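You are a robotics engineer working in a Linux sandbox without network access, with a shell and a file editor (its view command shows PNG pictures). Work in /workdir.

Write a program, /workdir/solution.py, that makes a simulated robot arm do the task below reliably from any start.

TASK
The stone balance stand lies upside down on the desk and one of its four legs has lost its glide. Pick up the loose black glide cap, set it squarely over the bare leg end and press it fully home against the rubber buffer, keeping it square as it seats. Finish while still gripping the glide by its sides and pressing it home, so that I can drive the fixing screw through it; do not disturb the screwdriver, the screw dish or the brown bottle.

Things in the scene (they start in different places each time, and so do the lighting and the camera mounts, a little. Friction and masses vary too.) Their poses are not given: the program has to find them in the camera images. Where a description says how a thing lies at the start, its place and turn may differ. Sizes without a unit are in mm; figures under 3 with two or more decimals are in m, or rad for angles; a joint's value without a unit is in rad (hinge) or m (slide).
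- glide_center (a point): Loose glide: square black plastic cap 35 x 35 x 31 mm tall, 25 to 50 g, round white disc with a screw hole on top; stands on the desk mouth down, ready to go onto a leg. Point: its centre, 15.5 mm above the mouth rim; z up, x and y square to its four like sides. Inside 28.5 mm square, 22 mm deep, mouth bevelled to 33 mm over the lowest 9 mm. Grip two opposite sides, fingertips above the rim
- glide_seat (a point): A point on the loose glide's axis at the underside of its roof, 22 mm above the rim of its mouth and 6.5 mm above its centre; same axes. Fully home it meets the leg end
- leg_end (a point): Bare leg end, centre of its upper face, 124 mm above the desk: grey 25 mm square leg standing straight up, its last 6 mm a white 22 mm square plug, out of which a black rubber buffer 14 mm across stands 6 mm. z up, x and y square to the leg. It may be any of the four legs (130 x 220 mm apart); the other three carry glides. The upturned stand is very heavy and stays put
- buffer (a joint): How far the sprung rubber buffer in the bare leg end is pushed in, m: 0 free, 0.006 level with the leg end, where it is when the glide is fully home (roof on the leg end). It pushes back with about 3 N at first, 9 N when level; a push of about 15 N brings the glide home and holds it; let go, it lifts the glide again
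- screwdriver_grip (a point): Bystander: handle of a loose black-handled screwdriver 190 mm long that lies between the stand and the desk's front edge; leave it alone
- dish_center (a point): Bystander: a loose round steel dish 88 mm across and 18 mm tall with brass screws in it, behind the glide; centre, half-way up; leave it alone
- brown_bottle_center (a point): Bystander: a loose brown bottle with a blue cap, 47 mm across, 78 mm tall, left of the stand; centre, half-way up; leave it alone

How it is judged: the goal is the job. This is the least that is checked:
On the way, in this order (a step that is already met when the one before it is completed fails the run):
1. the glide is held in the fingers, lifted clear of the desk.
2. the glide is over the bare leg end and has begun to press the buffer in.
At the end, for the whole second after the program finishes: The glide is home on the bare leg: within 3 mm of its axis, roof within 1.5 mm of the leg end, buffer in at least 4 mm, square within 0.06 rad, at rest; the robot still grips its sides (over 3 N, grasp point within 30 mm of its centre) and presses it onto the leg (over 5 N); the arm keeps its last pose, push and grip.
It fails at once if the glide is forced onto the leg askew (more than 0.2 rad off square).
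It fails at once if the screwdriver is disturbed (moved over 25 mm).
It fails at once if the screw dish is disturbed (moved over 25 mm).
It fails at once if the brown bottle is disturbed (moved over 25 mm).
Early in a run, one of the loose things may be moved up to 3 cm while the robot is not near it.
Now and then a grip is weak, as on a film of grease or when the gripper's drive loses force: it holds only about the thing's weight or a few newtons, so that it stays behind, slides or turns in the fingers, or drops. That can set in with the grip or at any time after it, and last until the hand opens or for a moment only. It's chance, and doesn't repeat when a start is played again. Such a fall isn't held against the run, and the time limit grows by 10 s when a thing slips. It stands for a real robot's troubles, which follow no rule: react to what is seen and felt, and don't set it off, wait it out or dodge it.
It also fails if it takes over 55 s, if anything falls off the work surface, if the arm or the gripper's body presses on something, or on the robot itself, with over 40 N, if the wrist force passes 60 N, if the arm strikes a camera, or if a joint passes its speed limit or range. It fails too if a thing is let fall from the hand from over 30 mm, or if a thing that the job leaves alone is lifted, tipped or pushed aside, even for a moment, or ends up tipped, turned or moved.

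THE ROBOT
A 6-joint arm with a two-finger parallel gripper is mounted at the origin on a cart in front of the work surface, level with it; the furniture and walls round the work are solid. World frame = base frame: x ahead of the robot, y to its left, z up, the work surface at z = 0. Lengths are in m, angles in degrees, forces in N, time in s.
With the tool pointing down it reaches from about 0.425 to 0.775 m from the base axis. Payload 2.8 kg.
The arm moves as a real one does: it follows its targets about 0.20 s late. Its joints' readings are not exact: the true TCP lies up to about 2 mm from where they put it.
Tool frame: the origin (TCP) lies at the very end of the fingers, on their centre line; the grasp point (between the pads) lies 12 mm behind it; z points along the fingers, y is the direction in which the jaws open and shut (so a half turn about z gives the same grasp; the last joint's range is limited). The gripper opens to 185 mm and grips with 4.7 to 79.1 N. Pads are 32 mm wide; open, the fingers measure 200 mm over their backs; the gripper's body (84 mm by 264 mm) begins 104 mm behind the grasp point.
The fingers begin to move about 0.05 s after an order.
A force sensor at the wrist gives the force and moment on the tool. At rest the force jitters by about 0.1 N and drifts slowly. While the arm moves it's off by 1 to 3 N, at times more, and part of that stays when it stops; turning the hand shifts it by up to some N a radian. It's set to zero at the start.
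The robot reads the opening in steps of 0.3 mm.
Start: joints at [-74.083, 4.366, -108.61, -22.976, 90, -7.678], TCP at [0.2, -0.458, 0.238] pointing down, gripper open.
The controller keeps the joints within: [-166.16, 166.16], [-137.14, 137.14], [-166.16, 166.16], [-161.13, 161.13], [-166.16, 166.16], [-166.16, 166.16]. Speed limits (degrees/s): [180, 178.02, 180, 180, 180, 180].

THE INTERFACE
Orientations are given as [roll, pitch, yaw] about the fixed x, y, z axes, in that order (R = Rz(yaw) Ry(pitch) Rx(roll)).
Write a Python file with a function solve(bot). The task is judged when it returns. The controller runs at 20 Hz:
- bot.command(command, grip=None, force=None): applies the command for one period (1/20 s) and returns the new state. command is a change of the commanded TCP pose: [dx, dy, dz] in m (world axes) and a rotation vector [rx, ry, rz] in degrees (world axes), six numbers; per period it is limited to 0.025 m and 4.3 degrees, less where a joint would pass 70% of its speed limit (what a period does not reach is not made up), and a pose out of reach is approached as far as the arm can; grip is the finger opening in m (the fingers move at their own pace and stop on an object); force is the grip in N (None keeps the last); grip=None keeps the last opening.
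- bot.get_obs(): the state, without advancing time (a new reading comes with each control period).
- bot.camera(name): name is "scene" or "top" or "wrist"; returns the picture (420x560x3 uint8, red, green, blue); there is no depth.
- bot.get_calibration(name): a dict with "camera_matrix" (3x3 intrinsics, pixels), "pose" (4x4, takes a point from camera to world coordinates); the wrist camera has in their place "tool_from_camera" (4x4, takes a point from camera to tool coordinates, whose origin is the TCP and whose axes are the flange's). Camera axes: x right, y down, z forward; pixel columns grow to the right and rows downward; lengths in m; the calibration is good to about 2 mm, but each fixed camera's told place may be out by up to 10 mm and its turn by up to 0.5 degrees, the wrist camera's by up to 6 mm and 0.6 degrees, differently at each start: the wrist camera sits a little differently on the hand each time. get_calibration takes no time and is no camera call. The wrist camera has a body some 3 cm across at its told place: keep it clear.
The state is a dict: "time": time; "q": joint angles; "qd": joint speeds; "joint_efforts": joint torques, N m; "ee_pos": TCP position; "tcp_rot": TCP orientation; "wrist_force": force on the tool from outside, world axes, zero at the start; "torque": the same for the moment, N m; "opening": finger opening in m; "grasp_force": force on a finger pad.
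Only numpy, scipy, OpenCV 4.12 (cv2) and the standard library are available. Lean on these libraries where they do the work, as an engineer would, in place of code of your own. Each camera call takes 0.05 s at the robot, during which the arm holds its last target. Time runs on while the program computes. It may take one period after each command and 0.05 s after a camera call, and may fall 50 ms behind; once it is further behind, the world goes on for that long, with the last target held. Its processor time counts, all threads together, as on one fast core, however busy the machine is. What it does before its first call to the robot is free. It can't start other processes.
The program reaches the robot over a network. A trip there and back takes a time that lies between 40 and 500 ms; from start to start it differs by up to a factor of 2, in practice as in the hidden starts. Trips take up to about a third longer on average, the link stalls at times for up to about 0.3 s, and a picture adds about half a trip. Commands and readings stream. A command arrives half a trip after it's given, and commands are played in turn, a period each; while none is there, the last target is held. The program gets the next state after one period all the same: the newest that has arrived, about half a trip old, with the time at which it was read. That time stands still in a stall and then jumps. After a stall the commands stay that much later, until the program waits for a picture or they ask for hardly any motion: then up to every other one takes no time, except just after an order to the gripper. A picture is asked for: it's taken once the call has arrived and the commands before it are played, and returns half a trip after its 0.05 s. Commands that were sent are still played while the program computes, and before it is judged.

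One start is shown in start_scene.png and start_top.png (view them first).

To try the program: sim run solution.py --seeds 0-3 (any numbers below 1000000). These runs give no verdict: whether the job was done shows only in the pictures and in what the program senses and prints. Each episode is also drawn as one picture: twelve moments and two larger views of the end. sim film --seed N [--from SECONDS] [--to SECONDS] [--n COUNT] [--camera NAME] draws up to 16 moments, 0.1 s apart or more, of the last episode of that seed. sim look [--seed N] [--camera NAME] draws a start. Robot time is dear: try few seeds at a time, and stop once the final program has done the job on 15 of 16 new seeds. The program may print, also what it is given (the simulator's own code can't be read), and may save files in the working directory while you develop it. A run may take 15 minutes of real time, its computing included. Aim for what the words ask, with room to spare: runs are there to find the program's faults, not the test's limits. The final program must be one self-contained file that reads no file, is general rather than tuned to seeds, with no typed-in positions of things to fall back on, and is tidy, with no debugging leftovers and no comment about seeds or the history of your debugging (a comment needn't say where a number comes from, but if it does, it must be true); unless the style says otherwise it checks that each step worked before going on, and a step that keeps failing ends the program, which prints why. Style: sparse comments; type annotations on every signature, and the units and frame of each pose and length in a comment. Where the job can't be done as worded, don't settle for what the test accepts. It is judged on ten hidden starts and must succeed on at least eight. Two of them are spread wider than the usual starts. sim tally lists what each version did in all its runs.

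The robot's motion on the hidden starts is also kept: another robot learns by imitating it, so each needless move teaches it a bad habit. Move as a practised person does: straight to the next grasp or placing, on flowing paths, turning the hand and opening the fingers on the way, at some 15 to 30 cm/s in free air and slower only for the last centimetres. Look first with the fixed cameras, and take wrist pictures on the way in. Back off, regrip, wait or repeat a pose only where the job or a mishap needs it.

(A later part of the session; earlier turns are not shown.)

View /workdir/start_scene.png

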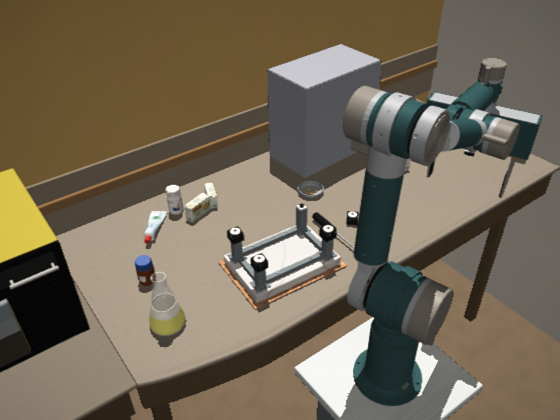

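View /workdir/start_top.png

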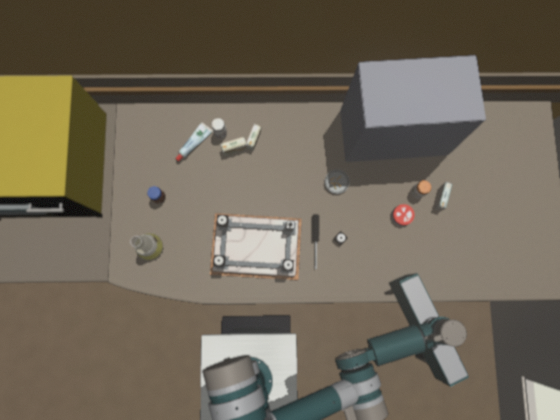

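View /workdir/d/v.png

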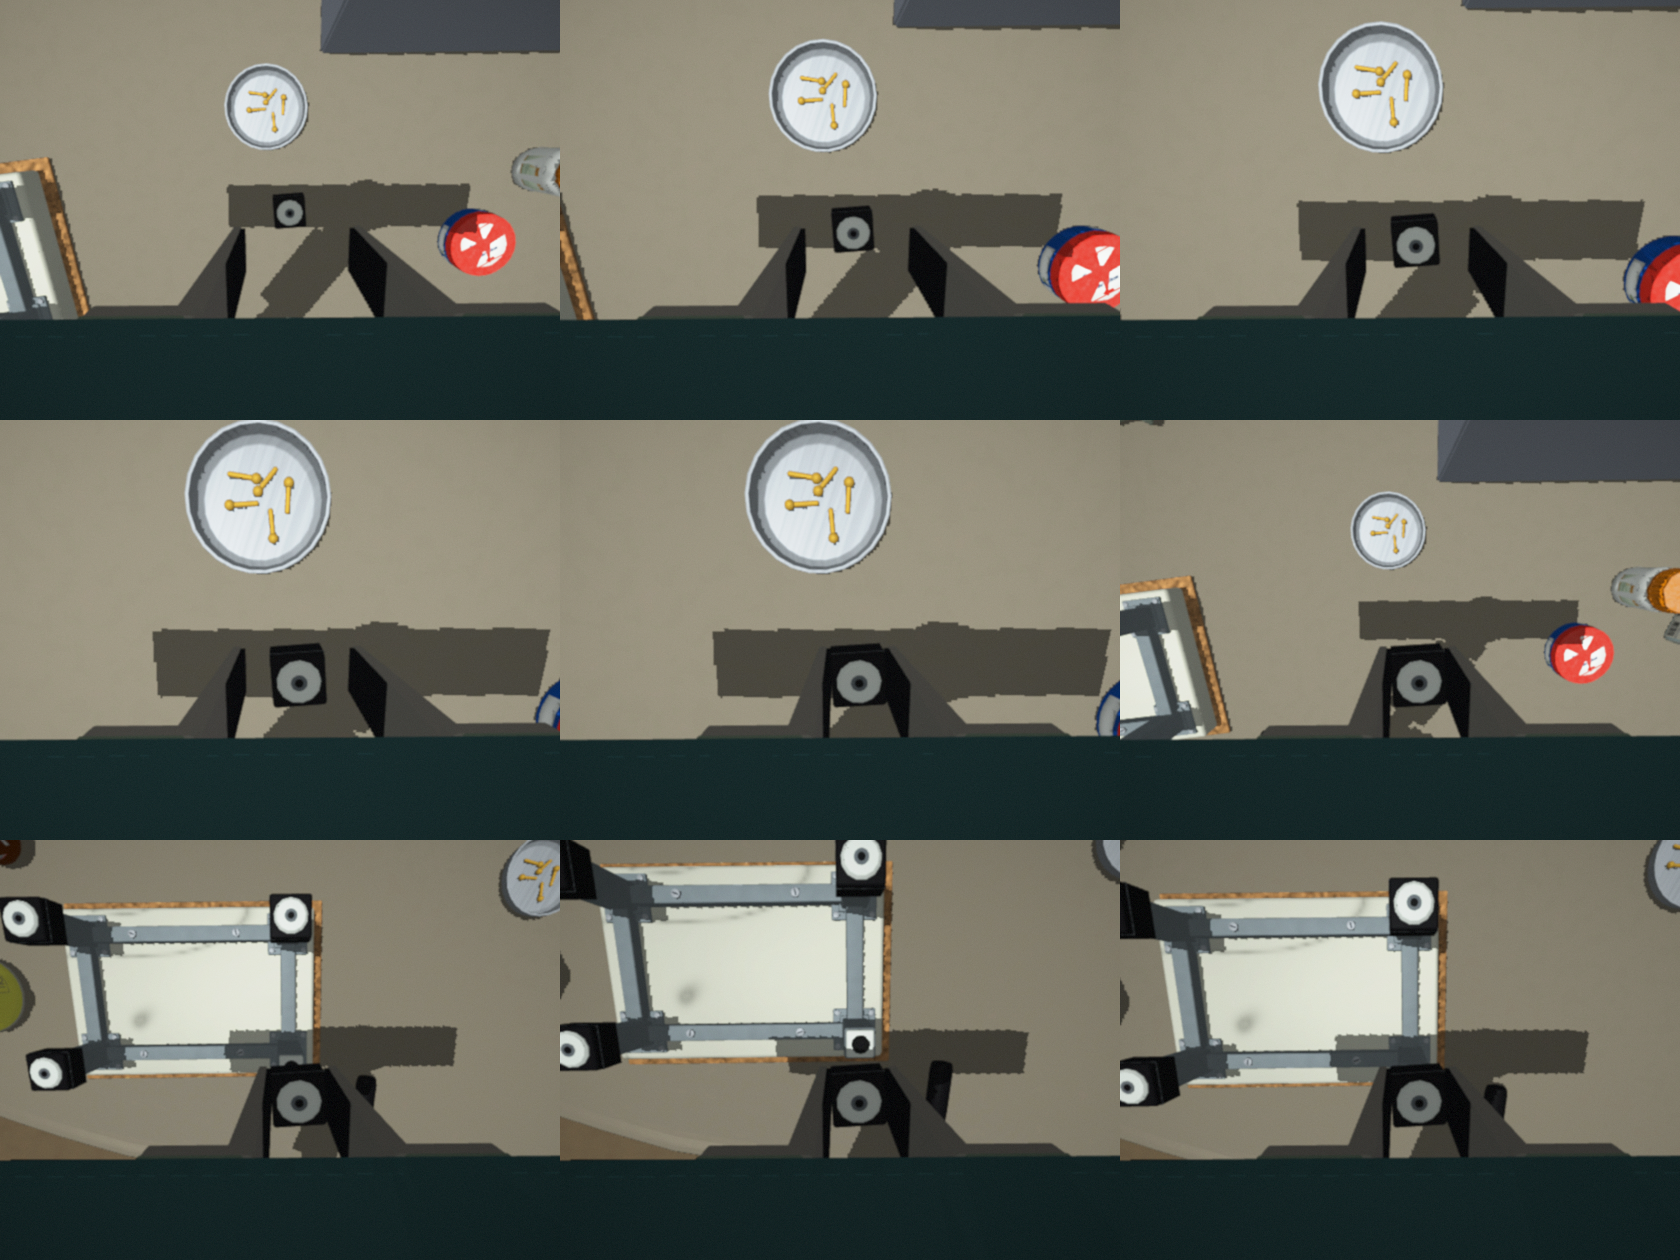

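```bash
cd /workdir; python3 -c "
import cv2,pickle,numpy as np
np.set_printoptions(precision=4,suppress=True,linewidth=200)
log,pics,cw,g,leg=pickle.load(open('d/p1.pkl','rb'))
def z(i,x,y): return cv2.resize((255*(pics[i][1][y:y+130,x:x+130,::-1]/255)**.5).astype('uint8'),None,fx=5,fy=5,interpolation=cv2.INTER_NEAREST)
cv2.imwrite('d/v.png',np.vstack([np.hstack([z(1,230,170),z(3,235,195),z(4,235,195)]),np.hstack([z(7,235,170),z(8,230,10),z(6,0,170)])]))
for p in pics: print(p[3]['tcp_rot'],p[3]['q'])
print(log[100][1], log[-1][3])
"
```

View /workdir/d/v.png

View /workdir/pics/film_2_0.png

```text
[179.9732  -0.1109   2.9772] [-34.9573  33.6035 -83.5322 -27.2397  90.0471 -37.9344]
[179.9549  -0.1445   2.9997] [-34.9372  40.5995 -89.6879 -40.4291  90.0533 -37.9368]
[179.9661  -0.1308   2.9999] [-34.9383  44.371  -91.2787 -45.7737  90.0537 -37.9381]
[179.9714  -0.1277   2.9995] [-34.9377  48.3643 -92.1409 -50.6235  90.056  -37.9371]
[179.9964  -0.1184   2.9991] [-34.9385  48.3843 -92.1446 -50.6245  90.07   -37.9375]
[-179.9639   -0.0697    2.9981] [-34.9391  31.1053 -79.0482 -20.1862  90.0713 -37.9372]
[-179.968    -0.1087    9.384 ] [ -13.1912    0.1664 -121.9483  -32.2028   90.0712  -22.5752]
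[179.9693  -0.1539   9.4055] [ -14.0829    0.1399 -132.3118  -42.605    90.0332  -23.4884]
[179.9807  -0.1287   9.4119] [ -13.1506    4.7403 -127.408   -42.2746   90.0315  -22.5624]
[179.9642  -0.1039   9.4128] [ -13.1501    4.7551 -127.3988  -42.2636   90.0068  -22.5629]
[179.9658  -0.0996   9.4114] [ -13.1524    4.7582 -127.3984  -42.2617   90.0066  -22.5638]
[3.1405 0.0822 0.    ] {'time': 15.1167, 'q': array([ -13.1656,    4.6965, -127.478 ,  -42.3281,   90.0311,  -22.585 ]), 'qd': array([ 0.064 ,  0.3938,  0.5281,  0.2958, -0.151 ,  0.1467]), 'joint_efforts': array([ 4.7525, -9.3153, 22.0582, -2.811 , -0.9686,  0.6896]), 'ee_pos': array([ 0.452 , -0.0369,  0.1609]), 'tcp_rot': array([179.9698,  -0.1538,   9.4195]), 'wrist_force': array([-6.0069, -2.967 , -0.2182]), 'torque': array([-0.0773,  0.1916,  0.0524]), 'grasp_force': 39.18358052344075, 'opening': 0.03588}
```

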